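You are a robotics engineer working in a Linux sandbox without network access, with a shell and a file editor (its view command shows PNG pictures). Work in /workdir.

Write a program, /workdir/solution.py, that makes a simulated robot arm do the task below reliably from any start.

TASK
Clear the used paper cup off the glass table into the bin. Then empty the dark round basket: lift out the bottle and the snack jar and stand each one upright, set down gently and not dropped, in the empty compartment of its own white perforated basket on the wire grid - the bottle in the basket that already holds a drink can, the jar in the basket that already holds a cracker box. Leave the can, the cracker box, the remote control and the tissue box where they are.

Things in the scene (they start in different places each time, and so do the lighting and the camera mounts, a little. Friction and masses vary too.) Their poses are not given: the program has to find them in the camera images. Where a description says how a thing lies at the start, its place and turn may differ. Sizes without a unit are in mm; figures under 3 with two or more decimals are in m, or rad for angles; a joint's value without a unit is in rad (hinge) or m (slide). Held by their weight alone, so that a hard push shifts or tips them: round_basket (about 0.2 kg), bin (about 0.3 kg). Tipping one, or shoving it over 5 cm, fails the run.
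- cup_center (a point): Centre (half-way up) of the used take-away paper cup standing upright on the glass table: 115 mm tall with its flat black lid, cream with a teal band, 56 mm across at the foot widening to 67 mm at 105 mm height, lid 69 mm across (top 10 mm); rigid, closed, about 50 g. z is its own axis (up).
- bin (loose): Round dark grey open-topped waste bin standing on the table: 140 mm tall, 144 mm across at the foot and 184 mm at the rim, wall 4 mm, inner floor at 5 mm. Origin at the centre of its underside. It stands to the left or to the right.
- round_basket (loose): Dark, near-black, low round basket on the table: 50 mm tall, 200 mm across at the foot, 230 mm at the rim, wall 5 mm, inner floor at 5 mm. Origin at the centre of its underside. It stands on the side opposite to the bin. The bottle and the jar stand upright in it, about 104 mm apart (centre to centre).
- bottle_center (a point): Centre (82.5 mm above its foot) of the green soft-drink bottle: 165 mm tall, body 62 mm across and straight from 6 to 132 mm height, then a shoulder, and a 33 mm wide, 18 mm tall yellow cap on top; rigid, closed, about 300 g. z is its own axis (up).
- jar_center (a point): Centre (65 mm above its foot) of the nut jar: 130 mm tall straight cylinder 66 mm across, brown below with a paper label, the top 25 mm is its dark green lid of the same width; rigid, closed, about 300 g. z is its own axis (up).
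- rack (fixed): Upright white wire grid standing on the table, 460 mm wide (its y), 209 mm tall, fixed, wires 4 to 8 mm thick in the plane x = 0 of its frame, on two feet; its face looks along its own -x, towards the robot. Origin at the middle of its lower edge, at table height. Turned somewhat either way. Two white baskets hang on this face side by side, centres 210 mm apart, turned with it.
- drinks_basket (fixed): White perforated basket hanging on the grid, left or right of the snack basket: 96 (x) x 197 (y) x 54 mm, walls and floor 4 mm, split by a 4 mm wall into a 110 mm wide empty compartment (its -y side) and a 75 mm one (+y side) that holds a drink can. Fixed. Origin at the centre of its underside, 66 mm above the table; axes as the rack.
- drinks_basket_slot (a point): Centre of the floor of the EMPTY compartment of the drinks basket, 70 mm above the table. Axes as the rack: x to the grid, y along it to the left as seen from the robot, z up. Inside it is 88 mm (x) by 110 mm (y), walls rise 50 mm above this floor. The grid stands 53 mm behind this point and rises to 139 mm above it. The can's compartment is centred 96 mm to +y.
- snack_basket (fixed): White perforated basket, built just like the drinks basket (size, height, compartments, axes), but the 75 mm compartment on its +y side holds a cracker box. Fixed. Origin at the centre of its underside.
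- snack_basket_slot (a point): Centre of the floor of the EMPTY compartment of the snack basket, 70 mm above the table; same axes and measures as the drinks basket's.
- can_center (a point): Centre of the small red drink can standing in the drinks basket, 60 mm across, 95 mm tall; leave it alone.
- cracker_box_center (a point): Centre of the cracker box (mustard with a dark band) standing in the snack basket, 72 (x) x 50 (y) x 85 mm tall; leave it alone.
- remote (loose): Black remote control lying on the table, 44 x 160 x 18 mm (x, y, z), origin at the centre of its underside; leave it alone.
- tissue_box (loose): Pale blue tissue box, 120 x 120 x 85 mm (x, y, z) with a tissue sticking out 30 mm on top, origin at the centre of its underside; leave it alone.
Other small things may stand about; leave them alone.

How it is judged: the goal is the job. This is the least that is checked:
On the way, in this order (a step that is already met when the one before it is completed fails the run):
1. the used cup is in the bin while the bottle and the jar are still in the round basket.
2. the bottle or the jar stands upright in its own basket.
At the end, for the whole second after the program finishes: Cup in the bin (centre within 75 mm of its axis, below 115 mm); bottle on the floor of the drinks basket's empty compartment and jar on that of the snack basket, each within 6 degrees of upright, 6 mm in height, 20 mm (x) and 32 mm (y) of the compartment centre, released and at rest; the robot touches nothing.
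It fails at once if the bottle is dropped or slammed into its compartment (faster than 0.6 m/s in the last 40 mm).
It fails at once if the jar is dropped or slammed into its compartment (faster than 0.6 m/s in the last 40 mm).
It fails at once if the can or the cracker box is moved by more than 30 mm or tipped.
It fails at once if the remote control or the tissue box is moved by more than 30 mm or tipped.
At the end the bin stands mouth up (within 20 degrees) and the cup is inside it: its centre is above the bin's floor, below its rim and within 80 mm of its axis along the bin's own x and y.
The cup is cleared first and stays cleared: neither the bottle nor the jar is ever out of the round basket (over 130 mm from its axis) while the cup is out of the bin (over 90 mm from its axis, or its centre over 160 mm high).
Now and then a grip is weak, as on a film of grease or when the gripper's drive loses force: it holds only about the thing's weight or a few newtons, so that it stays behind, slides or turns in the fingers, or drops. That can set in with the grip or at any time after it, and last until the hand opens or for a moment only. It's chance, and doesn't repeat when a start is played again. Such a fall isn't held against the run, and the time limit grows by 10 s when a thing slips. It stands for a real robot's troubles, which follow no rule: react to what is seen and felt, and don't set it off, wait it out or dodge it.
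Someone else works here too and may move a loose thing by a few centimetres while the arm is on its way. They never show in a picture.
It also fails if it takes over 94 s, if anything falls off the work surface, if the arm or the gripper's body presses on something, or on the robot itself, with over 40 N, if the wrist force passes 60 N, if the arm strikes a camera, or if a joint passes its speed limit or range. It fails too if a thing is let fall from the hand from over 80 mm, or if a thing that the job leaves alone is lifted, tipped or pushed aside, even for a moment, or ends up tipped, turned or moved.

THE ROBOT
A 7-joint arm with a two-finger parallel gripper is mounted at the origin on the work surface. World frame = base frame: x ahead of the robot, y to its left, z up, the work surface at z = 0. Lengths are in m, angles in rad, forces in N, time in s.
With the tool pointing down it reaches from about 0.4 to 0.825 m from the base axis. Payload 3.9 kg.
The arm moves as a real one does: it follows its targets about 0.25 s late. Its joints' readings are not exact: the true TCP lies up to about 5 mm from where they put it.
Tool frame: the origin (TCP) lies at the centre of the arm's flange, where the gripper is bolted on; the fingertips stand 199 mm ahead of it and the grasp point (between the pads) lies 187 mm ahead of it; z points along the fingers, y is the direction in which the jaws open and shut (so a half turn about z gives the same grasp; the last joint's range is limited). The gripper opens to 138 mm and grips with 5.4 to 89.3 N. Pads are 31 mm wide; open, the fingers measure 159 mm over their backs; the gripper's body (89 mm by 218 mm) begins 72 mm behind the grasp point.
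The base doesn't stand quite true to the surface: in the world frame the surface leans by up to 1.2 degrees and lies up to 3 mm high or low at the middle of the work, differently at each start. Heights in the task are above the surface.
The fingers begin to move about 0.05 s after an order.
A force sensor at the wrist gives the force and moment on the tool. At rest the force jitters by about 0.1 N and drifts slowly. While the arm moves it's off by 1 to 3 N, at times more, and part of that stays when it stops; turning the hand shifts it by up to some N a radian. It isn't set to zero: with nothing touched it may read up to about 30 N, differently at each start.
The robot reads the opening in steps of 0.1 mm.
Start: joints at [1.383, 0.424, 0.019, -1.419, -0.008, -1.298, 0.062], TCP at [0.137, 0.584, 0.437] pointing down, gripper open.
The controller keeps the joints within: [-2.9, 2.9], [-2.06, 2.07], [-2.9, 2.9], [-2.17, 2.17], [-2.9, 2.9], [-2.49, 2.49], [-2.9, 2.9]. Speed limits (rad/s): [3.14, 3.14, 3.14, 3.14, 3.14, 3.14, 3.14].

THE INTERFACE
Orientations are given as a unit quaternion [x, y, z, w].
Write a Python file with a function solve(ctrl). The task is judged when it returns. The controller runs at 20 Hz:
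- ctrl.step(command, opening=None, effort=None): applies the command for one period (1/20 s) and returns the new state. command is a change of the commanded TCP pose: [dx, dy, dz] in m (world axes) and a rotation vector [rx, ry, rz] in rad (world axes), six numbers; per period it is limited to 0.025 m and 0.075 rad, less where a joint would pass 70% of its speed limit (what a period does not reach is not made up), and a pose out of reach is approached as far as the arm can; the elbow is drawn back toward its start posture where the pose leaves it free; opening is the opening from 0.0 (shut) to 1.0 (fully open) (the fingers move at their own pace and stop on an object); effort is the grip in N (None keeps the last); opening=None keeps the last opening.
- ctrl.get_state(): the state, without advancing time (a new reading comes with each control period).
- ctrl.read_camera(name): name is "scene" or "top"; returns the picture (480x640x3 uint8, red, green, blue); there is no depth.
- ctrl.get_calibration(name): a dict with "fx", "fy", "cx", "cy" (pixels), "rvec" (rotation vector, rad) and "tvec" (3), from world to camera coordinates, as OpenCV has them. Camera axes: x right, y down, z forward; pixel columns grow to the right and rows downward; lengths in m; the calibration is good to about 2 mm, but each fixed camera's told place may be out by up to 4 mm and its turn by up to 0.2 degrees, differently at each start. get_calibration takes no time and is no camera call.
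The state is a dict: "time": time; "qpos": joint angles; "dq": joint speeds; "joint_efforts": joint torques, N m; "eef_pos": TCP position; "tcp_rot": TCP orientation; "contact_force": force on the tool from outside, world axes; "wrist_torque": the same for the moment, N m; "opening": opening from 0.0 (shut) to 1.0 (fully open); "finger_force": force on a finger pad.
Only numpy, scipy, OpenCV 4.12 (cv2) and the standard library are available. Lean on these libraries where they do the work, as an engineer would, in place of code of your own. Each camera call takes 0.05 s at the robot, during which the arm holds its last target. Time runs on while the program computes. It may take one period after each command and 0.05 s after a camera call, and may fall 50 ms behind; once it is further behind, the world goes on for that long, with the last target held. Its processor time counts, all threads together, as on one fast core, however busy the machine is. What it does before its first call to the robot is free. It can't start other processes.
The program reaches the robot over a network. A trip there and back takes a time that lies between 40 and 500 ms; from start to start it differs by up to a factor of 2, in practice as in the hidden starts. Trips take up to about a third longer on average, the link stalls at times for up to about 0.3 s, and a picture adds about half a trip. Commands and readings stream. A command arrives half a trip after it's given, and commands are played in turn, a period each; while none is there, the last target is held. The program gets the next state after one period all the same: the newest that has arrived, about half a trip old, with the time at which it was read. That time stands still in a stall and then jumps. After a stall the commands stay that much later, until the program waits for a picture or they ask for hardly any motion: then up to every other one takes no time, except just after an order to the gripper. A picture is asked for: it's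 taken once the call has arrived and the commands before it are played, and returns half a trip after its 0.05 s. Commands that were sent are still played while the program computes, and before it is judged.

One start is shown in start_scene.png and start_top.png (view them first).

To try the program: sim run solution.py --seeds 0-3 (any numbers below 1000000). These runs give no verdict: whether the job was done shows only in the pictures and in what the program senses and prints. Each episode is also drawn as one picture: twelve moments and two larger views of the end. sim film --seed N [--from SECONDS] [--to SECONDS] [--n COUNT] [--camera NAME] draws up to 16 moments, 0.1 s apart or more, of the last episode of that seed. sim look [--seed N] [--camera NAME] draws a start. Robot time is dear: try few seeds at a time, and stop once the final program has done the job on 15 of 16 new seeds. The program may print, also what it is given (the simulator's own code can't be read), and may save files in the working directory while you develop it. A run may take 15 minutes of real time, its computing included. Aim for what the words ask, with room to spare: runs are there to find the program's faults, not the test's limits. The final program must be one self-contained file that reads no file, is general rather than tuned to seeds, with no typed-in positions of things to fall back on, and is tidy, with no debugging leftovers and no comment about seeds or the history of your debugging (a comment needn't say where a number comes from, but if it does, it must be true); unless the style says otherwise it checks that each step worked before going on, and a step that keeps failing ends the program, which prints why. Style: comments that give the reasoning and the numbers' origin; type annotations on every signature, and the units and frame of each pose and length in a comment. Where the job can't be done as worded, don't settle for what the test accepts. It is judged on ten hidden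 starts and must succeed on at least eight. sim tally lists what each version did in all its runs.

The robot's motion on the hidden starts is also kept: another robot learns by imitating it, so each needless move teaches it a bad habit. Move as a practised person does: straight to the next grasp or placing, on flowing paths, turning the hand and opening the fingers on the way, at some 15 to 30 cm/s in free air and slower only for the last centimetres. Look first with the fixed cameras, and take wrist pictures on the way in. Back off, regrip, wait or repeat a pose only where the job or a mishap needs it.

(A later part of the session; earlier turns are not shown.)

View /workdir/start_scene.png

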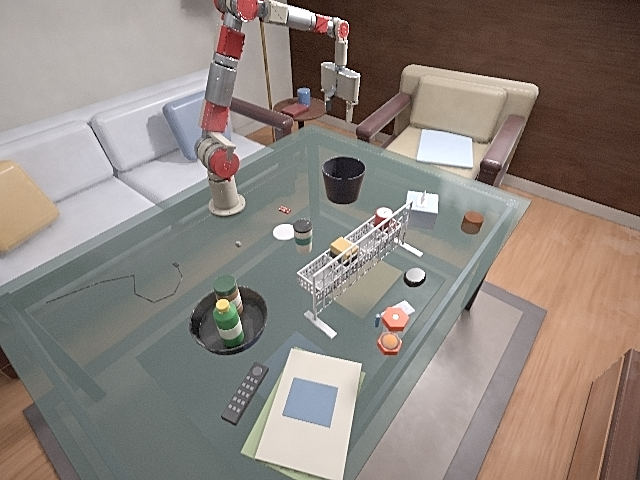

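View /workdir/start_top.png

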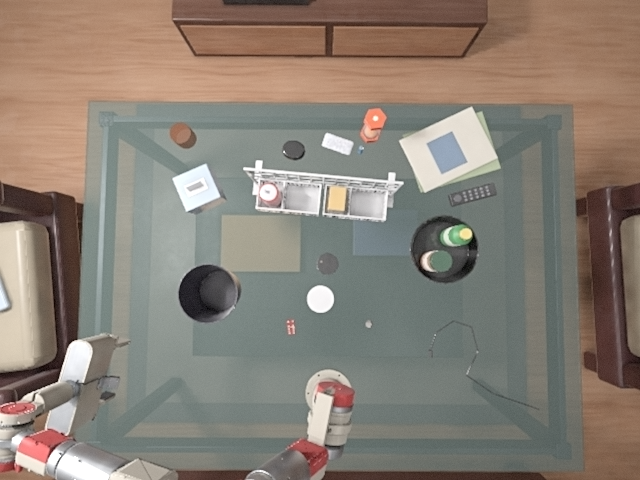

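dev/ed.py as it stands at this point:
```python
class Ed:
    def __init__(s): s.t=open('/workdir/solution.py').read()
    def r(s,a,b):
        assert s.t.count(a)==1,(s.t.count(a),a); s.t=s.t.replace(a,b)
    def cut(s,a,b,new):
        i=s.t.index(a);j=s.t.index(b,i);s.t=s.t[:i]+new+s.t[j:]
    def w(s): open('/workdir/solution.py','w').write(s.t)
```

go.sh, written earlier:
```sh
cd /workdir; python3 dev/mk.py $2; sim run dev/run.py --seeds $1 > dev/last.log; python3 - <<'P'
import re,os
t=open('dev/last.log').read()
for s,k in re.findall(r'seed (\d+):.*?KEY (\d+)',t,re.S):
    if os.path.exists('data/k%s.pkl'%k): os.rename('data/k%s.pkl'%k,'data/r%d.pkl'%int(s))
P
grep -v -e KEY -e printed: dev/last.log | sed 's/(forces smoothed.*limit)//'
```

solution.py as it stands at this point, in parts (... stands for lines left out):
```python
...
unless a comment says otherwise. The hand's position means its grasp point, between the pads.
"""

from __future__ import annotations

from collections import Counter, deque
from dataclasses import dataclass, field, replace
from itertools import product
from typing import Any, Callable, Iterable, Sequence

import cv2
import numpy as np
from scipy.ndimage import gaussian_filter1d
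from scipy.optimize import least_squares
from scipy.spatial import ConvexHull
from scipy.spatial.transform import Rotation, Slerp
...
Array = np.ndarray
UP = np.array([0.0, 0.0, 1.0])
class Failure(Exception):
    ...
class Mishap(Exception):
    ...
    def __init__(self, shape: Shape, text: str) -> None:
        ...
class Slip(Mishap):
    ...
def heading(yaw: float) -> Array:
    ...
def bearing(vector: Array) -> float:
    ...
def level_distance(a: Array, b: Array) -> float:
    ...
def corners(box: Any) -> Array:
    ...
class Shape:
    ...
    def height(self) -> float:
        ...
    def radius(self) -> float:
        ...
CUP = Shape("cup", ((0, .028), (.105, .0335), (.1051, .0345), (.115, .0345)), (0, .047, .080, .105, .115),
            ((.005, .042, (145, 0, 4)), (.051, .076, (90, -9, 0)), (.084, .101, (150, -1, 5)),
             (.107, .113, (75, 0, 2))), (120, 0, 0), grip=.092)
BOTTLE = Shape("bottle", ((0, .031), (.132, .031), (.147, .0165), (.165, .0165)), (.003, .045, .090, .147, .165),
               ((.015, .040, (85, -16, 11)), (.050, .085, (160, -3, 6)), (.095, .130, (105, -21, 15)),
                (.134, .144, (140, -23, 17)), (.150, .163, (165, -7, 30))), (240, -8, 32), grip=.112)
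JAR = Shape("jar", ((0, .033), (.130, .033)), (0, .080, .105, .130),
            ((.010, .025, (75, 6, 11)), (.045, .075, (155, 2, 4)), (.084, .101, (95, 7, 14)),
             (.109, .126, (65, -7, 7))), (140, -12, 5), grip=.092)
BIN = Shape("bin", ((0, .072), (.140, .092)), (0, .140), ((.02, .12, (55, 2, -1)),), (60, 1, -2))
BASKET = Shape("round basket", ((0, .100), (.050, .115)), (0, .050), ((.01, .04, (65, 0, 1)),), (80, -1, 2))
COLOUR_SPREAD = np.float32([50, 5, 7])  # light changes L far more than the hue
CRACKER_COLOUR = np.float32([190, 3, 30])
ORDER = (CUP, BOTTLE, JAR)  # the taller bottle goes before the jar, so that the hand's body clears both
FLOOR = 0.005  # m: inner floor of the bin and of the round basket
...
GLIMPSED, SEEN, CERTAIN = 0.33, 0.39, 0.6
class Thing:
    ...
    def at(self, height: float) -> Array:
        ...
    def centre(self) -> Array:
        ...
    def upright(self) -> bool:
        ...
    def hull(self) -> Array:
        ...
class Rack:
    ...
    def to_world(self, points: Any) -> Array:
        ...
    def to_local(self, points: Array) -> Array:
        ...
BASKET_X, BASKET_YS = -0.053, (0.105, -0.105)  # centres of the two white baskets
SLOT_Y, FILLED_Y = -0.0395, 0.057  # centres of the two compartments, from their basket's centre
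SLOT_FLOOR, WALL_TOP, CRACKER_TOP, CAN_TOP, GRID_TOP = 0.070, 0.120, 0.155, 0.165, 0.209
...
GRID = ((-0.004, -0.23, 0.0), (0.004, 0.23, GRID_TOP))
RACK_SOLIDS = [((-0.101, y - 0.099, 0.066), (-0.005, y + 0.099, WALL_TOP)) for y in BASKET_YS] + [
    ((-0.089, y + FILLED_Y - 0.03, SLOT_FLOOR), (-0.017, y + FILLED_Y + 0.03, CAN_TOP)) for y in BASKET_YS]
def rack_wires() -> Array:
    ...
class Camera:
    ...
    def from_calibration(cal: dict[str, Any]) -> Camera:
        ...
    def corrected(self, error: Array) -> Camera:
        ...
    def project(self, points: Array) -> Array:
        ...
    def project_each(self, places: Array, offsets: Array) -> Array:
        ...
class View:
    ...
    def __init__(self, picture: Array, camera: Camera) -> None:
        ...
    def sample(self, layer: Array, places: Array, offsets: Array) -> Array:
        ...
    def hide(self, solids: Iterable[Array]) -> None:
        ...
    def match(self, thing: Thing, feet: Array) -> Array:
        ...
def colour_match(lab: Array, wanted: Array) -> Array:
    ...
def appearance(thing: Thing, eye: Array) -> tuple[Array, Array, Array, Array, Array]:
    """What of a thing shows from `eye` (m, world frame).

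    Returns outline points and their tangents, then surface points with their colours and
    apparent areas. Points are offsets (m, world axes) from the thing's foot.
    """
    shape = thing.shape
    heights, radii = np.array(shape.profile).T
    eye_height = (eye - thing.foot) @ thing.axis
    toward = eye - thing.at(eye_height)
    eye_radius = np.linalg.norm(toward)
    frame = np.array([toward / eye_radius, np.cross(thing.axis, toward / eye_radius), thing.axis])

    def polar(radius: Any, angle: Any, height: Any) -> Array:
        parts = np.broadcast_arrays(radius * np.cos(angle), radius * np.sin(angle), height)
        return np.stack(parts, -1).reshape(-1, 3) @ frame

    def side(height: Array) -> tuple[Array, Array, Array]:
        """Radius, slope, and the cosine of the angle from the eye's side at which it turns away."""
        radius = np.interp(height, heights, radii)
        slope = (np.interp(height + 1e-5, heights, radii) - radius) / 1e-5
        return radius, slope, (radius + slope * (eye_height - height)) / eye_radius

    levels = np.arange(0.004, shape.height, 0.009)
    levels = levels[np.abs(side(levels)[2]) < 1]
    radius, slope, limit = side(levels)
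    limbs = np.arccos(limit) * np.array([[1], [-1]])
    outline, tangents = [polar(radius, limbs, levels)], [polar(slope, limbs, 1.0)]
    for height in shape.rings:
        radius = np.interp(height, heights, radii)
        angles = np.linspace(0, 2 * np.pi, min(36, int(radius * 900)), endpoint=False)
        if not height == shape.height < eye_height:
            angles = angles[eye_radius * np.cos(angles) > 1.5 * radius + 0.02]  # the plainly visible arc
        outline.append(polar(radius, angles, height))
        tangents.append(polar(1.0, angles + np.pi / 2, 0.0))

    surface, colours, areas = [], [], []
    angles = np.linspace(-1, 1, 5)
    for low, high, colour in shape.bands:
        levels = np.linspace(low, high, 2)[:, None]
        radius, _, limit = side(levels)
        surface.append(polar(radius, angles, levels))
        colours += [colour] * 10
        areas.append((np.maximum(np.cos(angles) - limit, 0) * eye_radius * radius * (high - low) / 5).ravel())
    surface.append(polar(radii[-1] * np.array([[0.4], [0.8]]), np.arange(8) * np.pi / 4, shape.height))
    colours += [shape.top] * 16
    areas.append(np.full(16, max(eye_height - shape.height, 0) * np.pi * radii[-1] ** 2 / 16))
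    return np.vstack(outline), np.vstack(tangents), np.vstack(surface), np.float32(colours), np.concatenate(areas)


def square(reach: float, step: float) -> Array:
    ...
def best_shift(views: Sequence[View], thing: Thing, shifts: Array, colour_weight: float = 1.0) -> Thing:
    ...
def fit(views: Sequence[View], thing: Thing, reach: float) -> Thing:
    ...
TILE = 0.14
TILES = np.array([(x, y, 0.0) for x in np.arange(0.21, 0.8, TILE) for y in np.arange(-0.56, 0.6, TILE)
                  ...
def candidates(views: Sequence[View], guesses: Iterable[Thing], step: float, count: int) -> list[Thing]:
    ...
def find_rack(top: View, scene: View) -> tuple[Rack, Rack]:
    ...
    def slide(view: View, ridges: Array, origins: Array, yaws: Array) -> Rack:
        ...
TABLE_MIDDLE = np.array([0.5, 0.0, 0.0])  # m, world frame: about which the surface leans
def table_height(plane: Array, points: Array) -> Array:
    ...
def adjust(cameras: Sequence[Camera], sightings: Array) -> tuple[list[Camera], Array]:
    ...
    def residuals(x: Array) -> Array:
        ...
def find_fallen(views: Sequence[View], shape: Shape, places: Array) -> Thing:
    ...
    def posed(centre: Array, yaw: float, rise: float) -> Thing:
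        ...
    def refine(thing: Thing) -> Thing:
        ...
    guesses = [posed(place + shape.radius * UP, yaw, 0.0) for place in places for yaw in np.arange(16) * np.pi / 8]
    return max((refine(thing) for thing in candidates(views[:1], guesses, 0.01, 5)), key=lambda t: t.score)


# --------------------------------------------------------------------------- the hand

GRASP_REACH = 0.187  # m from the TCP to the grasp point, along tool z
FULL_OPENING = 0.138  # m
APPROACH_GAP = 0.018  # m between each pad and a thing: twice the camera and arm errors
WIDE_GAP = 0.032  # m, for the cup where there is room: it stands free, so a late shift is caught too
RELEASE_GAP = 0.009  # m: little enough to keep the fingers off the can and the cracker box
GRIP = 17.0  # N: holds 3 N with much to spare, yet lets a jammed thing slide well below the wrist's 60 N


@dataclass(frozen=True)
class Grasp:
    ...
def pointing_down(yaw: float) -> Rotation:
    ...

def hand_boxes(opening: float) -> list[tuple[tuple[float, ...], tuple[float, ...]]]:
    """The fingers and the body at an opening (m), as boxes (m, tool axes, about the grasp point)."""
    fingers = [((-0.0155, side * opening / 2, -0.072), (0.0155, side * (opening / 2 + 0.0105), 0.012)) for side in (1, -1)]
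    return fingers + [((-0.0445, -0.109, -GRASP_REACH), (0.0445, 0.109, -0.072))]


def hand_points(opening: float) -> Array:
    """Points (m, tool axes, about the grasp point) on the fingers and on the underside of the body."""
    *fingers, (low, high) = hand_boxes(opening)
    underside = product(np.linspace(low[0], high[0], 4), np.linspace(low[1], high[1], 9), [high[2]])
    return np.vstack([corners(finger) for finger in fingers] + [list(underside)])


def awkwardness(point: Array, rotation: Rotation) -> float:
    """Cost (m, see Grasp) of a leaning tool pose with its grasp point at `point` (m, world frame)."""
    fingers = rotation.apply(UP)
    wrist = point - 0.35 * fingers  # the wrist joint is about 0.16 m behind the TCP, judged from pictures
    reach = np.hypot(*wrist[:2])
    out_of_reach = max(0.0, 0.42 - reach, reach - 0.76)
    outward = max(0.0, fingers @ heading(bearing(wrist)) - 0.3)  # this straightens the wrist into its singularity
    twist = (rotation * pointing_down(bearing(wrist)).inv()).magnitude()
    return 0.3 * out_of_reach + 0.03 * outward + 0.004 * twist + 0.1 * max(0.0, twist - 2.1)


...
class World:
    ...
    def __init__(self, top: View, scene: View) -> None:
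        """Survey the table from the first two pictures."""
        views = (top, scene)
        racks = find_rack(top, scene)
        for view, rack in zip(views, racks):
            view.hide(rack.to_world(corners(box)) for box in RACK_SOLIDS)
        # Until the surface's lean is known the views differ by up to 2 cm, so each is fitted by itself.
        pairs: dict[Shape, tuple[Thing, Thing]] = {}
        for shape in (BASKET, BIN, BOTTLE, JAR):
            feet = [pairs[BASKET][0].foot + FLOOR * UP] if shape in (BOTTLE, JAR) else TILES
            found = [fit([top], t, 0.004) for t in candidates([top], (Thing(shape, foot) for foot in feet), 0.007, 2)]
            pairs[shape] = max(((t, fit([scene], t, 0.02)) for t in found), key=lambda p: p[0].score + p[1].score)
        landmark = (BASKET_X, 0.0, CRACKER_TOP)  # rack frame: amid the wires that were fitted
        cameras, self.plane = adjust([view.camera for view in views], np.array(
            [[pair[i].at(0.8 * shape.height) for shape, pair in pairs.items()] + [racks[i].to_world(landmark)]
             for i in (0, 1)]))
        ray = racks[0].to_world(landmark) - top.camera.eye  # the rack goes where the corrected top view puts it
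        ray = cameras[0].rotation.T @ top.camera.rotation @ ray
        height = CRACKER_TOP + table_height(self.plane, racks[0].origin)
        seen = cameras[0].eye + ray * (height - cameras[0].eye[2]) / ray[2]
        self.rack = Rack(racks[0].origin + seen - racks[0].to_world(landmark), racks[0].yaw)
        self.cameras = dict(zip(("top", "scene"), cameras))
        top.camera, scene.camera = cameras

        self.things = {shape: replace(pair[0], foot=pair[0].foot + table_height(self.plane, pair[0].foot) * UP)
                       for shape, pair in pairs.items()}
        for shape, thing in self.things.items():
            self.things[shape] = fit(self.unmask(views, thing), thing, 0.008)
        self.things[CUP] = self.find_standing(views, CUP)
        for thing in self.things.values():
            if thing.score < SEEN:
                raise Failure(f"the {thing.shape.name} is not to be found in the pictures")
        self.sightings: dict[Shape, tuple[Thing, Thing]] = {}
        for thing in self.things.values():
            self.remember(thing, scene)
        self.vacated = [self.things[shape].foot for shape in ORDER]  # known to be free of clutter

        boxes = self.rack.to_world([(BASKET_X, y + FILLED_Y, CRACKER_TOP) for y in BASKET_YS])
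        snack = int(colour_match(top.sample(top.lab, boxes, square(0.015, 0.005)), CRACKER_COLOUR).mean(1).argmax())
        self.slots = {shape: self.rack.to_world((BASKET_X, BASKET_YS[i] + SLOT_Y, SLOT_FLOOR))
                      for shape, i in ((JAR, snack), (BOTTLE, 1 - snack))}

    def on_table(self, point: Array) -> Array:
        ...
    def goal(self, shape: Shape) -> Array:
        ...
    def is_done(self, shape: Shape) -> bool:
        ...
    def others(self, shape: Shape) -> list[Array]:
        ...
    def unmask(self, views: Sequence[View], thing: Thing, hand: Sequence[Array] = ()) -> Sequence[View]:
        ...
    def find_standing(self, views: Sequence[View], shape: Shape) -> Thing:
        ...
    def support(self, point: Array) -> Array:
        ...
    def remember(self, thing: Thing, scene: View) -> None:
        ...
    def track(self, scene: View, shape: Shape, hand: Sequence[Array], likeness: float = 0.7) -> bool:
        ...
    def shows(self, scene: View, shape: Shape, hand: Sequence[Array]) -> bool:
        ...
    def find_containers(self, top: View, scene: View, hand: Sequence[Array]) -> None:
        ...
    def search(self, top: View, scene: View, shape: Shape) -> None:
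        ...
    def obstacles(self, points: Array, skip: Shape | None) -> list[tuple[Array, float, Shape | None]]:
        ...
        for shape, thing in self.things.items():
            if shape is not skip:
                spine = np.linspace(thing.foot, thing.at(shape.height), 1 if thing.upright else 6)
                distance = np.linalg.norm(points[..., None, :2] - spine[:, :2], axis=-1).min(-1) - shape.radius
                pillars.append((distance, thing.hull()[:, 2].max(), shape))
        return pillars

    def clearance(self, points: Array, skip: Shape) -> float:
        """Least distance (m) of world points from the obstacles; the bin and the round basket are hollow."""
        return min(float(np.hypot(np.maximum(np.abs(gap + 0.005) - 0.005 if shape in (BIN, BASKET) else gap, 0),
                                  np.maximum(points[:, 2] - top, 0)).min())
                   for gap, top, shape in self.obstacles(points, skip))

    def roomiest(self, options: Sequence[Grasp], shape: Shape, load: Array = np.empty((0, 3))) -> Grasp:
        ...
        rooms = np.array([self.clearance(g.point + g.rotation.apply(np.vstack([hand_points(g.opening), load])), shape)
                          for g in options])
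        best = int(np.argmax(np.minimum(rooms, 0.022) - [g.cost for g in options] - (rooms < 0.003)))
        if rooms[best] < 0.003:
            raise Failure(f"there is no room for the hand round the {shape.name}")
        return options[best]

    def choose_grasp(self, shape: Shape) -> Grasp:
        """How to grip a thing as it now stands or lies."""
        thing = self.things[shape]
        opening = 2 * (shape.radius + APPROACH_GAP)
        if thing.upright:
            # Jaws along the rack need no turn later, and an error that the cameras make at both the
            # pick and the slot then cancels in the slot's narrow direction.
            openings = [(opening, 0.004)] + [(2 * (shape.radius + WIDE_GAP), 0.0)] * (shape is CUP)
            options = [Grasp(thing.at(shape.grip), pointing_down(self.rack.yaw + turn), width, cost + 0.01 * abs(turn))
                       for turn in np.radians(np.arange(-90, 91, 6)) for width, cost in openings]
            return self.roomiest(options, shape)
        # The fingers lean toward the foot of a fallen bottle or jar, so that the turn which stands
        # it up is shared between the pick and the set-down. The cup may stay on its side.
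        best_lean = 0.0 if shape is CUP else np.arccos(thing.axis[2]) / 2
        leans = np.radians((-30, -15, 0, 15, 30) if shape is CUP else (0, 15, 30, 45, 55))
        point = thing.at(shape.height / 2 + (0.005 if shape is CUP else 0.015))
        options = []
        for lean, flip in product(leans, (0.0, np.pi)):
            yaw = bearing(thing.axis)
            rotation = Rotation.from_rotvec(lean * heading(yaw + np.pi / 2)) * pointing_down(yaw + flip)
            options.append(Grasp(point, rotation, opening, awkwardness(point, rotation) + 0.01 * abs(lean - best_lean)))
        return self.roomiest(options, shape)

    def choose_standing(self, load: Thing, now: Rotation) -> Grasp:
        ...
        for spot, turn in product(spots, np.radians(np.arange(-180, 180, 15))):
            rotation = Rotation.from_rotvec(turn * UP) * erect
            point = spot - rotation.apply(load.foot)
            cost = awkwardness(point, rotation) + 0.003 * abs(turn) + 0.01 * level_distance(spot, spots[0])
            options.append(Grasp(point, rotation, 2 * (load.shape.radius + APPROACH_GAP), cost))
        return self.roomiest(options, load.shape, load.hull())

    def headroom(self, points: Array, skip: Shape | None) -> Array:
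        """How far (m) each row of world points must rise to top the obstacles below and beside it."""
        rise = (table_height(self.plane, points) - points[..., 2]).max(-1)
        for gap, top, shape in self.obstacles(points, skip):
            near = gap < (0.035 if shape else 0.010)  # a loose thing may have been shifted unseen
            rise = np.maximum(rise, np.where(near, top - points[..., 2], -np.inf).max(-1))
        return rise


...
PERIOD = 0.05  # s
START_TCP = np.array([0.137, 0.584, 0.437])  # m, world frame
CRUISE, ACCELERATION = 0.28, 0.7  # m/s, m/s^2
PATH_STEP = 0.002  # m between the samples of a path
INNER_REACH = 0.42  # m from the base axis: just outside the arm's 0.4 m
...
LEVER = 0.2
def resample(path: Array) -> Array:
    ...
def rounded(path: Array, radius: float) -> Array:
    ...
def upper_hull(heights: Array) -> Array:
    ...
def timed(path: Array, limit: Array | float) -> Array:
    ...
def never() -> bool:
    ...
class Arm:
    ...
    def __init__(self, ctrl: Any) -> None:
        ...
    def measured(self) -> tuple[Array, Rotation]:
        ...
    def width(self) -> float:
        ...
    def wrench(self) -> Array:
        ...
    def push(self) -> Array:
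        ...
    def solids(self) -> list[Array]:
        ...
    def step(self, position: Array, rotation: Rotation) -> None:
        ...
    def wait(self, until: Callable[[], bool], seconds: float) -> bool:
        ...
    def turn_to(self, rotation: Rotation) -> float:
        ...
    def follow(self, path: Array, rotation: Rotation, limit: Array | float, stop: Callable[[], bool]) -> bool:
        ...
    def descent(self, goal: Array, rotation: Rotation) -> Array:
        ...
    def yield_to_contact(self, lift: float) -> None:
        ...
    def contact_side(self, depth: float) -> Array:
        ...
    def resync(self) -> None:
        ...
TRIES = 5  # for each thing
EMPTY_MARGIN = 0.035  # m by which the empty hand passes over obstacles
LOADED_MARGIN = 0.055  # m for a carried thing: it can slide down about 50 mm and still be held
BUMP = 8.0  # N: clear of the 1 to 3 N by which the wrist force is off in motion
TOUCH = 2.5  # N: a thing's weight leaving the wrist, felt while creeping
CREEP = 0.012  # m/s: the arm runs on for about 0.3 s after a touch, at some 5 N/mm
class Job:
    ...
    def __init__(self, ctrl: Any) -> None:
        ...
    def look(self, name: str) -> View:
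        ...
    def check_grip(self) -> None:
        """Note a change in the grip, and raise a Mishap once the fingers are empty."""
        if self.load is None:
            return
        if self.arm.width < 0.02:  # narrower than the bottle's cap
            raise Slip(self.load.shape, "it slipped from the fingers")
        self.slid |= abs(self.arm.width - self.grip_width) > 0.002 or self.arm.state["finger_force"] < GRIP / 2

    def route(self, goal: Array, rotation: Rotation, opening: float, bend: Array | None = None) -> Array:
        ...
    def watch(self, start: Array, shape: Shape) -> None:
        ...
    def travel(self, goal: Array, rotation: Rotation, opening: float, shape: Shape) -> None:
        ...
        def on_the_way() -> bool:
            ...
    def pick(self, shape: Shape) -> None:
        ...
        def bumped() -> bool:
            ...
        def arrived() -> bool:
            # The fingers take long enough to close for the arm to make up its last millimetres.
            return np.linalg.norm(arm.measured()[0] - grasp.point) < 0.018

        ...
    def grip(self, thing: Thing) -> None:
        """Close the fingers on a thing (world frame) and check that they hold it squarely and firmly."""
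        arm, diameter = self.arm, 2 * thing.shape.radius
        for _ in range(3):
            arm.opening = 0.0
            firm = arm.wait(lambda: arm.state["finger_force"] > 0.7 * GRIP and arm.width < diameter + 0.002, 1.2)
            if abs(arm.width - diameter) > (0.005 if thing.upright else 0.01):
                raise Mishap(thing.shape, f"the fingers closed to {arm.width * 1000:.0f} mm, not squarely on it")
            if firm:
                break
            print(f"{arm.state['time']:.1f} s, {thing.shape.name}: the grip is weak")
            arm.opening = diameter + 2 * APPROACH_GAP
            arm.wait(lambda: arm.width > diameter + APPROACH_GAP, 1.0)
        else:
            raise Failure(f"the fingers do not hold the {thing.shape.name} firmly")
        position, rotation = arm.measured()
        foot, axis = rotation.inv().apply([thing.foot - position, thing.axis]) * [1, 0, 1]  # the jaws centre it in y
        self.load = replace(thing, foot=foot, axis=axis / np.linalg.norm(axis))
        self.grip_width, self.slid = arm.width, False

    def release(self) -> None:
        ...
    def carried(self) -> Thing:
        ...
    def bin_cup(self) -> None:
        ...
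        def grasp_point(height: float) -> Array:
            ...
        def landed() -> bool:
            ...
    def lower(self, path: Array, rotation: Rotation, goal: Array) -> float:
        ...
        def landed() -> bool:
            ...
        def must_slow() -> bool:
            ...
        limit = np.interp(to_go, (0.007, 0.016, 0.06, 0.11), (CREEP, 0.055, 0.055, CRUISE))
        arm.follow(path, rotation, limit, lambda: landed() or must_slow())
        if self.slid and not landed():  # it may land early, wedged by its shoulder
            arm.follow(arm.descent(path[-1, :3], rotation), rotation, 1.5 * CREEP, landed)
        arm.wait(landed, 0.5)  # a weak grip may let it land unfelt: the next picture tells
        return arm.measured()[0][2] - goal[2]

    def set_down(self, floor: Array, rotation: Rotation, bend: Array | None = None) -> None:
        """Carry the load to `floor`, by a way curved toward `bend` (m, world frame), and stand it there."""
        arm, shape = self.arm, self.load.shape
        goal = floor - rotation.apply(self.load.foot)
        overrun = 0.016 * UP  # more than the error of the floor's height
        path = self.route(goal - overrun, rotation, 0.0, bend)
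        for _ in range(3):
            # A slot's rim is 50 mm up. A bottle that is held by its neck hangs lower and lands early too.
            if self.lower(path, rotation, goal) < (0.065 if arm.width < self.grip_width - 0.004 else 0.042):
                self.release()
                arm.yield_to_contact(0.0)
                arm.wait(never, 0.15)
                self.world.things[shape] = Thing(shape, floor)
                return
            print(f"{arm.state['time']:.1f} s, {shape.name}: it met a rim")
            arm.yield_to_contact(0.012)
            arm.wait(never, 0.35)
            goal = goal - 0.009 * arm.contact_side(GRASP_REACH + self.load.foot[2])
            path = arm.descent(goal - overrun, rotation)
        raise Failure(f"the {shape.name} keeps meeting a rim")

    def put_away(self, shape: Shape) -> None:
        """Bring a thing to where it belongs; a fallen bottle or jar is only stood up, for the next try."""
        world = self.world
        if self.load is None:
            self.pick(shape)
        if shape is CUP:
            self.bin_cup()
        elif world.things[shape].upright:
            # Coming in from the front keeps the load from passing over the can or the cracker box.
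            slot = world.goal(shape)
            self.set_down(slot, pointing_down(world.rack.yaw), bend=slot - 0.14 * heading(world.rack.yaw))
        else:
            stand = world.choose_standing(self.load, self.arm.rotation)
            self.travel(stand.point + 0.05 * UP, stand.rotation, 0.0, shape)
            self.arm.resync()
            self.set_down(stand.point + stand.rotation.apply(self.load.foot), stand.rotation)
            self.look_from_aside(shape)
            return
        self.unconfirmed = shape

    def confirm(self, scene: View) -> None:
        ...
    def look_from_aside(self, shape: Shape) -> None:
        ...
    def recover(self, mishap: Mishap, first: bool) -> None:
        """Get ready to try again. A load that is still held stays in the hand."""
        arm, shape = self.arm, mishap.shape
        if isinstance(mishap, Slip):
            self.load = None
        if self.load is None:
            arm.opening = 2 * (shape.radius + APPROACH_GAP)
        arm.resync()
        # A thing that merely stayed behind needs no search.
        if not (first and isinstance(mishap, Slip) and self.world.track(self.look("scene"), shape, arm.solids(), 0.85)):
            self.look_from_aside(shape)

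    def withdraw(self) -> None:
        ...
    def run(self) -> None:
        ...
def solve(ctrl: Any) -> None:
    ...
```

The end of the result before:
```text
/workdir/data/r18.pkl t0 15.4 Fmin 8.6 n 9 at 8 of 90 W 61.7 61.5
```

```bash
cd /workdir; sed -i 's|self.arm.state\["finger_force"\] < GRIP / 2|self.arm.state["finger_force"] < 0.75 * GRIP|; s|arm.state\["finger_force"\] > 0.7 \* GRIP|arm.state["finger_force"] > 0.75 * GRIP|; s|grasp.point) < 0.018|grasp.point) < 0.014|' solution.py
cat > dev/inj.sh <<'E'
# usage: inj.sh seeds "{CUP:0.1,...}"  (level distance after which to let go; 0 = at lift-off)
cat > /workdir/dev/inj.py <<P
_D=$2
_st=_Px.step
def _step(s,cmd,opening=None,effort=None):
    j=s.job;n=getattr(s,'n',0)
    if j.load and j.load.shape in _D and level_distance(j.arm.position,j.world.things[j.load.shape].centre)>=_D[j.load.shape]:
        n=12 if _D[j.load.shape]==0 else 5;print('   INJECT',j.load.shape.name,round(j.arm.state['time'],1));del _D[j.load.shape];s.o=(j.grip_width+.012)/.138
    if n: opening=s.o;n-=1
    s.n=n
    return _st(s,cmd,opening,effort)
_Px.step=_step
P
bash /workdir/dev/go.sh $1 /workdir/dev/inj.py
E
bash dev/inj.sh 1-2 "{CUP:0.12,JAR:0}"; bash dev/inj.sh 3-6 "{BOTTLE:0.22}"
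```

```text
seed 1: ran (28.51 s, 2.8 s of it while the program computed)
  peaks : {'wrist_N': 9.34, 'joint_speed': 0.64}
       INJECT cup 7.1
    7.8 s, cup: it slipped from the fingers
       track cup False [0. 0. 0.] 0.66
       search cup [269. 186.  49.] [0.7  0.7  0.14] 0.42
       track cup True [-6.  7.  0.] 0.42
    19.4 s, cup: the hand did not get down round it
       search cup [ 440. -214.   62.] [0. 0. 1.] 0.41
    Stopped: there is no room for the hand round the cup.
    T 25.2
       final cup 0.49 [ 33.6 -42. ]   final bottle 0.22 [-27.3 -30.4]   final jar 0.25 [-13.   31.5]
seed 2: ran (55.51 s, 1.28 s of it while the program computed)
  peaks : {'wrist_N': 18.89, 'joint_speed': 0.22}; upsets: ['cup was moved 19 mm at 4.1 s']
       track cup True [18. -9.  0.] 0.63
       INJECT cup 7.3
    8.0 s, cup: it slipped from the fingers
       track cup False [0. 0. 0.] 0.63
       search cup [ 479. -123.   58.] [0. 0. 1.] 0.64
       landed 2.0 True   INJECT jar 39.5
    40.6 s, jar: it slipped from the fingers
       landed -1.0 FalseDone.
    T 51.2
       final cup 0.68 [-3.2 -2.2]   final bottle 0.56 [5.3 0.3]   final jar 0.6 [-3.1 -4.8]
seed 1 drawn, picture: /workdir/pics/film_49_1.png
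seed 2 drawn, picture: /workdir/pics/film_49_2.png
2 run
seed 3: ran (26.59 s, 1.84 s of it while the program computed)
  peaks : {'wrist_N': 13.39, 'joint_speed': 0.2}; upsets: ['cup was moved 25 mm at 3.6 s']
       track cup True [-12.  22.   0.] 0.66
       INJECT bottle 16.7
    17.5 s, bottle: it slipped from the fingers
       track bottle False [0. 0. 0.] 0.6
       search bottle [510.  -2.  28.] [-0.47  0.88  0.  ] 0.48
    Stopped: there is no room for the hand round the bottle.
    T 24.3
       final cup 0.81 [ -6.8 -12.6]   final bottle 0.18 [-18.1  28.3]   final jar 0.27 [-22.9 -29.5]
seed 4: ran (26.69 s, 1.95 s of it while the program computed)
  peaks : {'wrist_N': 10.05, 'joint_speed': 0.22}
       INJECT bottle 17.0
    17.9 s, bottle: it slipped from the fingers
       track bottle False [0. 0. 0.] 0.59
    Stopped: the bottle is lost: it is not to be found in the pictures.
    T 24.1
       final cup 0.72 [-1.3 10.7]   final bottle 0.21 [-24.5 -41.5]   final jar 0.25 [-19.5  37.3]
seed 5: ran (27.45 s, 1.6 s of it while the program computed)
  peaks : {'wrist_N': 13.89, 'joint_speed': 0.22}
       INJECT bottle 17.6
    18.5 s, bottle: it slipped from the fingers
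       track bottle False [0. 0. 0.] 0.59
       search bottle [545. -83.  29.] [0.56 0.83 0.04] 0.42
    Stopped: there is no room for the hand round the bottle.
    T 25.1
       final cup 0.71 [6.9 3. ]   final bottle 0.2 [-23.2 -38.9]   final jar 0.23 [-29.3  29.4]
seed 6: stopped at 30.78 s: the arm or the gripper's body pressed on something with over 40 N (arm wrist2 on rack_c1) (30.78 s, 1.65 s of it while the program computed)
  peaks : {'wrist_N': 12.5, 'joint_speed': 0.41}
       INJECT bottle 17.3
    18.2 s, bottle: it slipped from the fingers
       track bottle False [0. 0. 0.] 0.51
       search bottle [405.  39.  32.] [-0.81 -0.59  0.  ] 0.47
seed 3 drawn, picture: /workdir/pics/film_53_3.png
seed 4 drawn, picture: /workdir/pics/film_53_4.png
seed 5 drawn, picture: /workdir/pics/film_53_5.png
seed 6 drawn, picture: /workdir/pics/film_53_6.png
4 run
```

```bash
cd /workdir; mkdir -p data/drop; for i in 1 3 4 5 6; do cp data/r$i.pkl data/drop/a$i.pkl 2>/dev/null; done; cat > dev/a4.py <<'E'
import pickle,cv2,numpy as np,sys
ims=[]
for f in sys.argv[1:]:
    P=pickle.load(open(f,'rb'))['P'];k=[i for i,p in enumerate(P) if p[0]=='top'];
    if len(k)<2 or k[1]+1>=len(P): continue
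    k=k[1]
    ims.append(np.vstack([cv2.resize(P[k][1][150:350,180:470,::-1],None,fx=1.7,fy=1.7,interpolation=2),cv2.resize(P[k+1][1][150:350,180:470,::-1],None,fx=1.7,fy=1.7,interpolation=2)]))
while len(ims)%4 and len(ims)>4: ims.append(0*ims[0])
cv2.imwrite('/workdir/dev/o.png',np.vstack([np.hstack(ims[i:i+4]) for i in range(0,len(ims),4)]))
E
python3 dev/a4.py data/drop/a{1,3,4,5}.pkl
```

View /workdir/dev/o.png

View /workdir/pics/film_53_6.png

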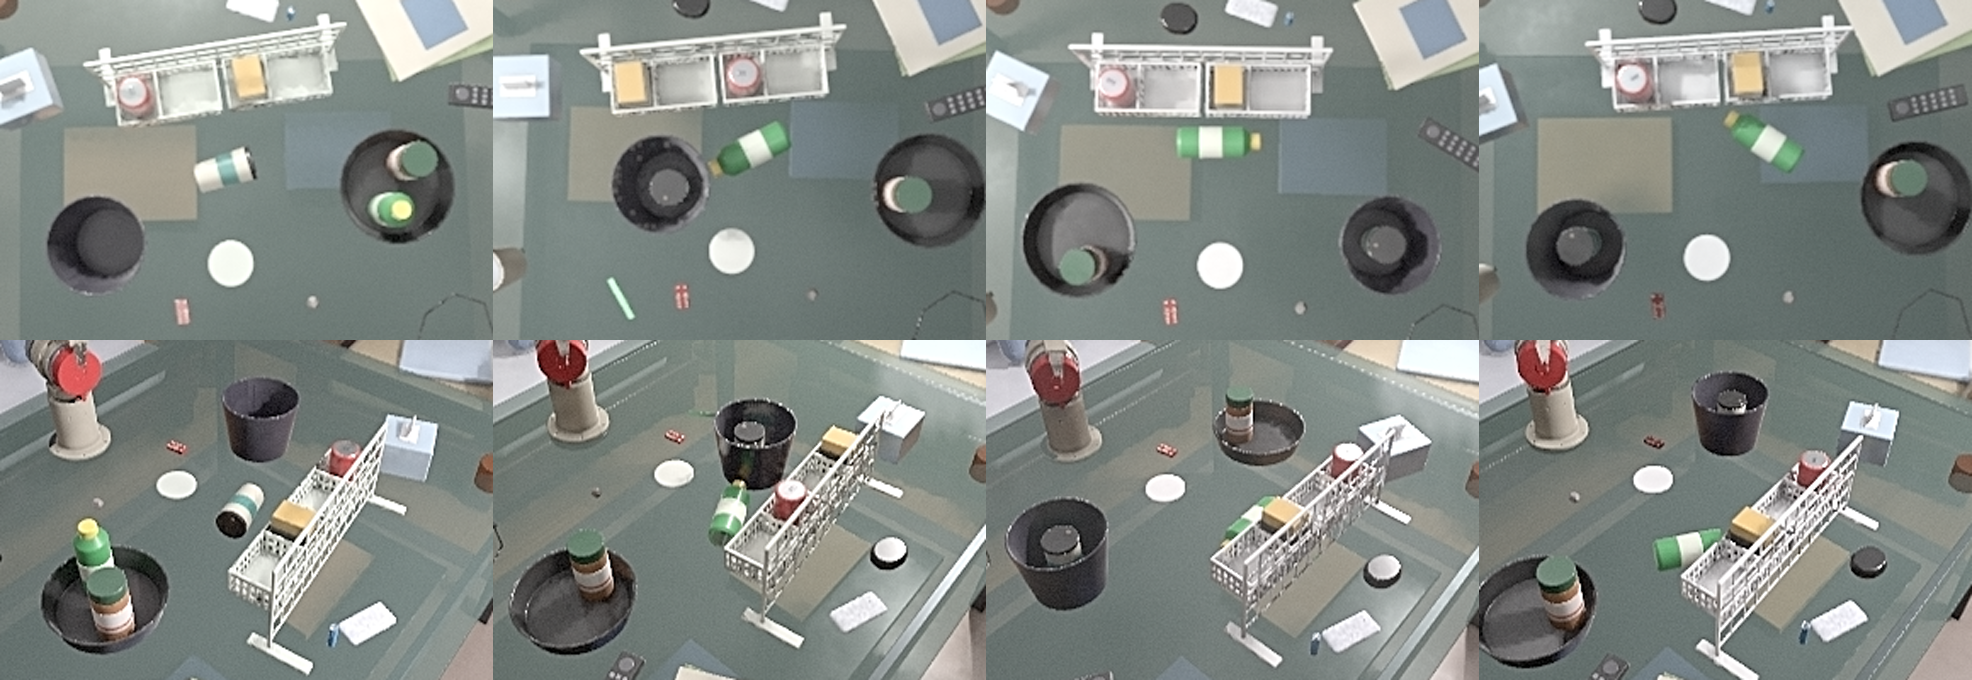

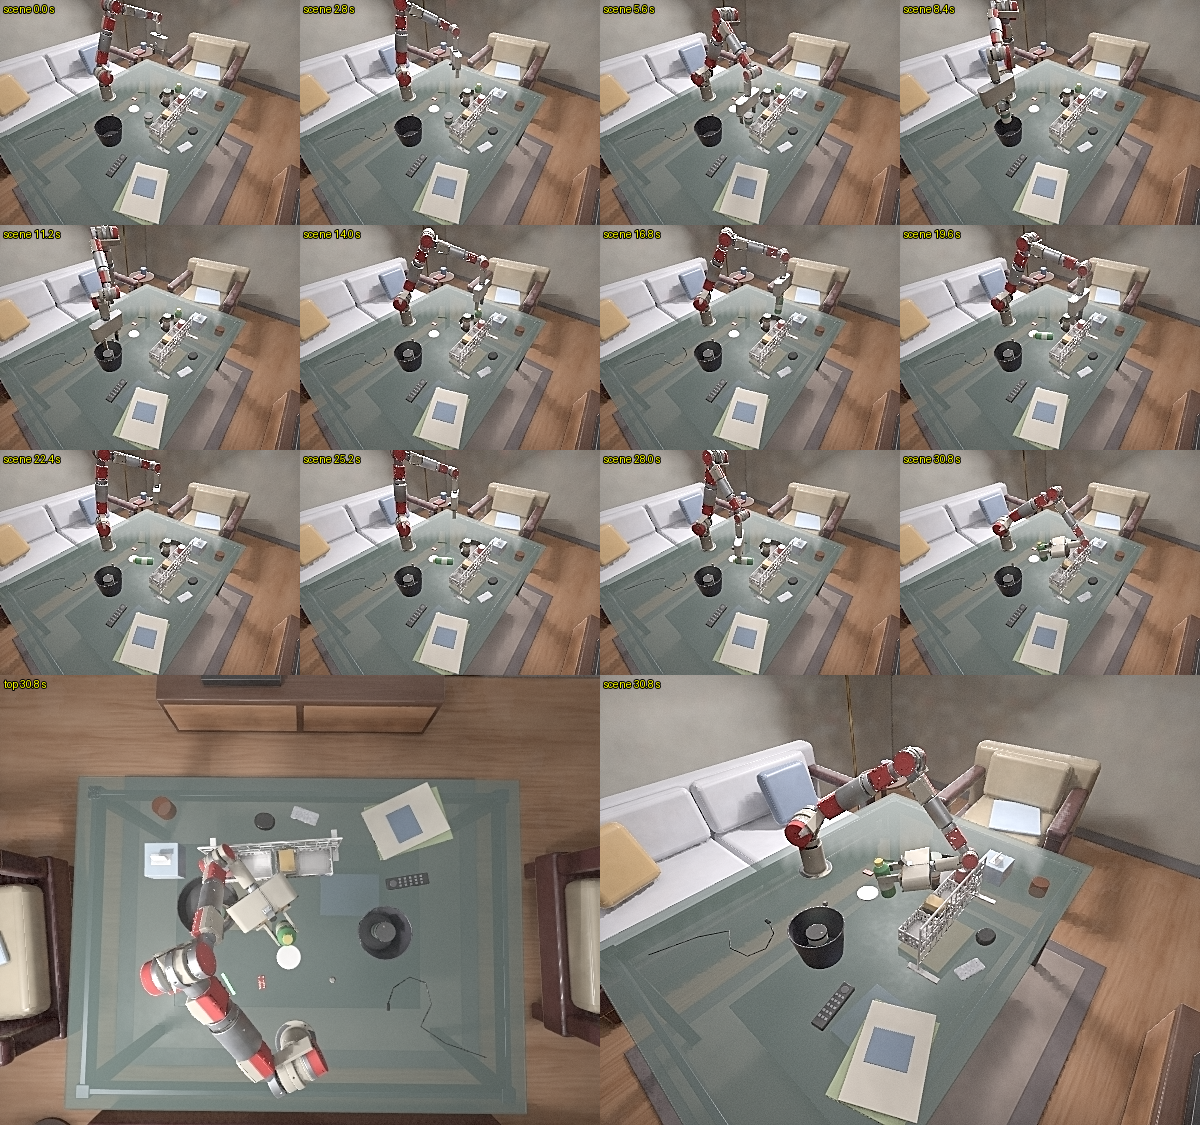

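```bash
cd /workdir/dev; python3 - <<'E'
from ed import *
e=Ed()
e.r('''        colours += [colour] * 10
''','''        colours.append(np.tile(lit, 2)[:, None] * colour)
''')
e.r('''    angles = np.linspace(-1, 1, 5)
''','''    angles = np.linspace(-1, 1, 5)
    lit = 1 + 0.5 * np.maximum(polar(1.0, angles, 0.0)[:, 2], 0)  # a fallen thing's side faces the lamps
''')
e.r("colours += [shape.top] * 16","colours.append(np.tile(shape.top, (16, 1)))")
e.r("    return np.vstack(outline), np.vstack(tangents), np.vstack(surface), np.float32(colours), np.concatenate(areas)",
"    return (np.vstack(outline), np.vstack(tangents), np.vstack(surface), np.float32(np.vstack(colours)),\n            np.concatenate(areas))")
e.cut("def hand_points","def awkwardness",'''@lru_cache(maxsize=64)
def hand_points(opening: float) -> Array:
    """Points (m, tool axes, about the grasp point) on the fingers, the body and the wrist at an opening (m)."""
    *fingers, (low, high) = hand_boxes(opening)
    body = product(np.linspace(low[0], high[0], 3), np.linspace(low[1], high[1], 7), (low[2], high[2]))
    wrist = product((-0.07, 0.0, 0.07), (-0.07, 0.0, 0.07), (-WRIST_REACH - 0.07, -WRIST_REACH + 0.07))
    return np.vstack([corners(finger) for finger in fingers] + [list(body), list(wrist)])


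''')
e.r("from itertools","from functools import lru_cache\nfrom itertools")
e.r('''FULL_OPENING = 0.138  # m
''','''WRIST_REACH = 0.35  # m from the wrist joint to the grasp point, judged from pictures
FULL_OPENING = 0.138  # m
''')
e.r("    wrist = point - 0.35 * fingers  # the wrist joint is about 0.16 m behind the TCP, judged from pictures","    wrist = point - WRIST_REACH * fingers")
e.r("        self.vacated = [self.things[shape].foot for shape in ORDER]  # known to be free of clutter\n","        self.overview = top\n")
e.cut("    def clearance(","    def choose_grasp",'''    def roomiest(self, options: Sequence[Grasp], shape: Shape, extra: Array = np.empty((0, 3))) -> Grasp:
        """The option that best trades its cost against room for the hand and for `extra` points (m, tool axes)."""
        points = np.array([g.point + g.rotation.apply(np.vstack([hand_points(g.opening), extra])) for g in options])
        rooms = np.full(len(options), 0.022)  # more room than this is of no use
        for gap, top, other in self.obstacles(points, shape):
            if other in (BIN, BASKET):  # hollow: only the wall is in the way
                gap = np.abs(gap + 0.005) - 0.005
            rooms = np.minimum(rooms, np.hypot(np.maximum(gap, 0), np.maximum(points[..., 2] - top, 0)).min(1))
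        best = int(np.argmax(rooms - [g.cost for g in options] - (rooms < 0.004)))
        if rooms[best] < 0.004:
            raise Failure(f"there is no room for the hand round the {shape.name}")
        return options[best]

''')
e.cut("        # The fingers lean toward the foot","    def headroom",'''        # The fingers lean toward the foot of a fallen bottle or jar, so that the turn which stands it up
        # is shared between the pick and the set-down. Rolling the hand lifts its body over a neighbour.
        best_lean, yaw, options = 0.0 if shape is CUP else np.pi / 4, bearing(thing.axis), []
        for lean, roll, flip, along in product(np.radians((-20, 0, 20, 35, 45)), np.radians((0, -12, 12, -22, 22)),
                                               (0.0, np.pi), (0.012, -0.01, 0.03)):
            rotation = (Rotation.from_rotvec(roll * thing.axis) * Rotation.from_rotvec(lean * heading(yaw + np.pi / 2))
                        * pointing_down(yaw + flip))
            width = opening - 0.016 * (roll != 0)
            point = thing.at(shape.height / 2 + along)
            lowest = point[2] + rotation.apply(hand_points(width))[:, 2].min() - self.support(point)[2]
            shallower = max(0.0, 0.005 - lowest)  # keeps the lower fingertip off the table
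            cost = awkwardness(point, rotation) + 0.02 * (abs(lean - best_lean) + abs(roll)) + 0.1 * abs(along - 0.012)
            if shallower < 0.009:  # the pads must still reach the widest part
                options.append(Grasp(point + shallower * UP, rotation, width, cost))
        return self.roomiest(options, shape)

    def choose_rest(self, load: Thing, now: Rotation) -> Grasp:
        """Where and how to put down a fallen bottle or jar (in tool axes) that is held at orientation `now`.

        It is stood up if the hand then leans by no more than 57 degrees. Otherwise it is laid where a
        better grasp has room.
        """
        stand = load.axis[2] < -np.cos(np.radians(57))
        jaws = np.array([0.0, 1.0, 0.0])
        side = -np.sign(load.axis[0])  # with the axis along world x, this way round the fingers point down
        base = Rotation.align_vectors([UP if stand else heading(0), side * jaws], [load.axis, jaws])[0]
        height = load.shape.height / 2 if stand else load.shape.radius
        opening = 2 * (load.shape.radius + APPROACH_GAP)
        regrasp = base.inv() * Rotation.from_rotvec(np.pi / 4 * jaws) * pointing_down((side > 0) * np.pi)  # tool axes
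        extra = load.hull() if stand else np.vstack([load.hull(), regrasp.apply(hand_points(opening))])
        options = []
        for radius, angle in product((0.42, 0.46, 0.5), np.arange(-1.0, 1.01, 0.125)):
            spot = self.on_table(radius * heading(angle))
            lightness = self.overview.sample(self.overview.lab, spot[None], square(height if stand else 0.06, 0.01))[..., 0]
            clutter = 0.0002 * max(0.0, np.ptp(lightness) - 40)  # bare glass is even in tone
            for turn in np.arange(12) * np.pi / 6:
                rotation = Rotation.from_rotvec(turn * UP) * base
                point = spot + height * UP - rotation.apply(load.centre)
                cost = awkwardness(point, rotation) + (0.0 if stand else awkwardness(point, rotation * regrasp))
                cost += 0.003 * (rotation * now.inv()).magnitude() + 0.01 * level_distance(spot, self.things[load.shape].foot)
                options.append(Grasp(point, rotation, opening, cost + clutter))
        return self.roomiest(options, load.shape, extra)

''')
e.r('''    def set_down(self, floor: Array, rotation: Rotation, bend: Array | None = None) -> None:
        """Carry the load to `floor`, by a way curved toward `bend` (m, world frame), and stand it there."""
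        arm, shape = self.arm, self.load.shape
        goal = floor - rotation.apply(self.load.foot)
''','''    def set_down(self, goal: Array, rotation: Rotation, bend: Array | None = None) -> None:
        """Carry the load to a hand pose, by a way curved toward `bend` (m, world frame), and leave it there."""
        arm, shape = self.arm, self.load.shape
        placed = Thing(shape, goal + rotation.apply(self.load.foot), rotation.apply(self.load.axis))
''')
e.r("self.world.things[shape] = Thing(shape, floor)","self.world.things[shape] = placed")
e.cut("            slot = world.goal(shape)","            self.look_from_aside(shape)\n            return",'''            rotation = pointing_down(world.rack.yaw)
            goal = world.goal(shape) - rotation.apply(self.load.foot)
            self.set_down(goal, rotation, bend=goal - 0.14 * heading(world.rack.yaw))
        else:
            rest = world.choose_rest(self.load, self.arm.rotation)
            self.travel(rest.point + 0.05 * UP, rest.rotation, 0.0, shape)
            self.arm.resync()
            self.set_down(rest.point, rest.rotation)
''')
e.r("a fallen bottle or jar is only stood up, for the next try.","a fallen bottle or jar is only made ready for the next try.")
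e.w()
E
cat > a5.py <<'E'
import sys;sys.path.insert(0,'/workdir')
from solution import *
import pickle,time
def world(f):
    d=pickle.load(open(f,'rb'));return d,World(*[View(d['P'][k][1],Camera.from_calibration(d['cal'][n])) for k,n in enumerate(('top','scene'))])
def plan(w,sh):
    g=w.choose_grasp(sh);t=w.things[sh];o='lean %d'%np.degrees(np.arccos(-g.rotation.apply(UP)[2]))+' cost %.3f'%g.cost
    if sh is not CUP:
        f,a=g.rotation.inv().apply([t.foot-g.point,t.axis])*[1,0,1];l=Thing(sh,f,a/np.linalg.norm(a));t0=time.process_time();r=w.choose_rest(l,g.rotation)
        o+=' -> %s fingers %s axis %s cost %.3f t%.2f'%(r.point.round(2),r.rotation.apply(UP).round(2),r.rotation.apply(l.axis).round(2),r.cost,time.process_time()-t0)
        if r.rotation.apply(l.axis)[2]<.5: w.things[sh]=Thing(sh,r.point+r.rotation.apply(l.foot),r.rotation.apply(l.axis));return o,True
    return o,False
for i,sh in((1,CUP),(3,BOTTLE),(4,BOTTLE),(5,BOTTLE)):
    d,w=world(f'/workdir/data/drop/a{i}.pkl');P=d['P'];k=[j for j,p in enumerate(P) if p[0]=='top'][1]
    if sh is not CUP: w.things[CUP]=Thing(CUP,w.goal(CUP))
    V=[View(P[k+j][1],w.cameras[n]) for j,n in enumerate(('top','scene'))]
    try:
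        w.search(*V,sh);t=w.things[sh];print(i,t.centre.round(3),t.axis.round(2),round(t.score,2),round(w.sightings[sh][1].score,2))
        for _ in range(3):
            o,m=plan(w,sh);print('   ',o)
            if not m:break
    except Failure as f: print(i,f)
E
python3 a5.py
```

```text
1 [0.498 0.042 0.031] [ 0.26 -0.97  0.  ] 0.58 0.59
    lean 12 cost 0.012
3 [ 0.51  -0.002  0.026] [-0.47  0.88  0.  ] 0.48 0.46
    lean 46 cost 0.019 -> [ 0.49 -0.07  0.07] fingers [ 0.35  0.61 -0.71] axis [ 0. -0.  1.] cost 0.013 t0.12
4 the bottle is lost: it is not to be found in the pictures
5 [ 0.545 -0.083  0.031] [0.55 0.83 0.06] 0.47 0.43
    lean 21 cost 0.030 -> [ 0.4  -0.1   0.03] fingers [-0.05  0.03 -1.  ] axis [ 0.87 -0.5  -0.  ] cost 0.010 t0.28
    lean 45 cost 0.005 -> [ 0.41 -0.1   0.07] fingers [-0.   -0.71 -0.71] axis [-0. -0.  1.] cost 0.014 t0.23
```

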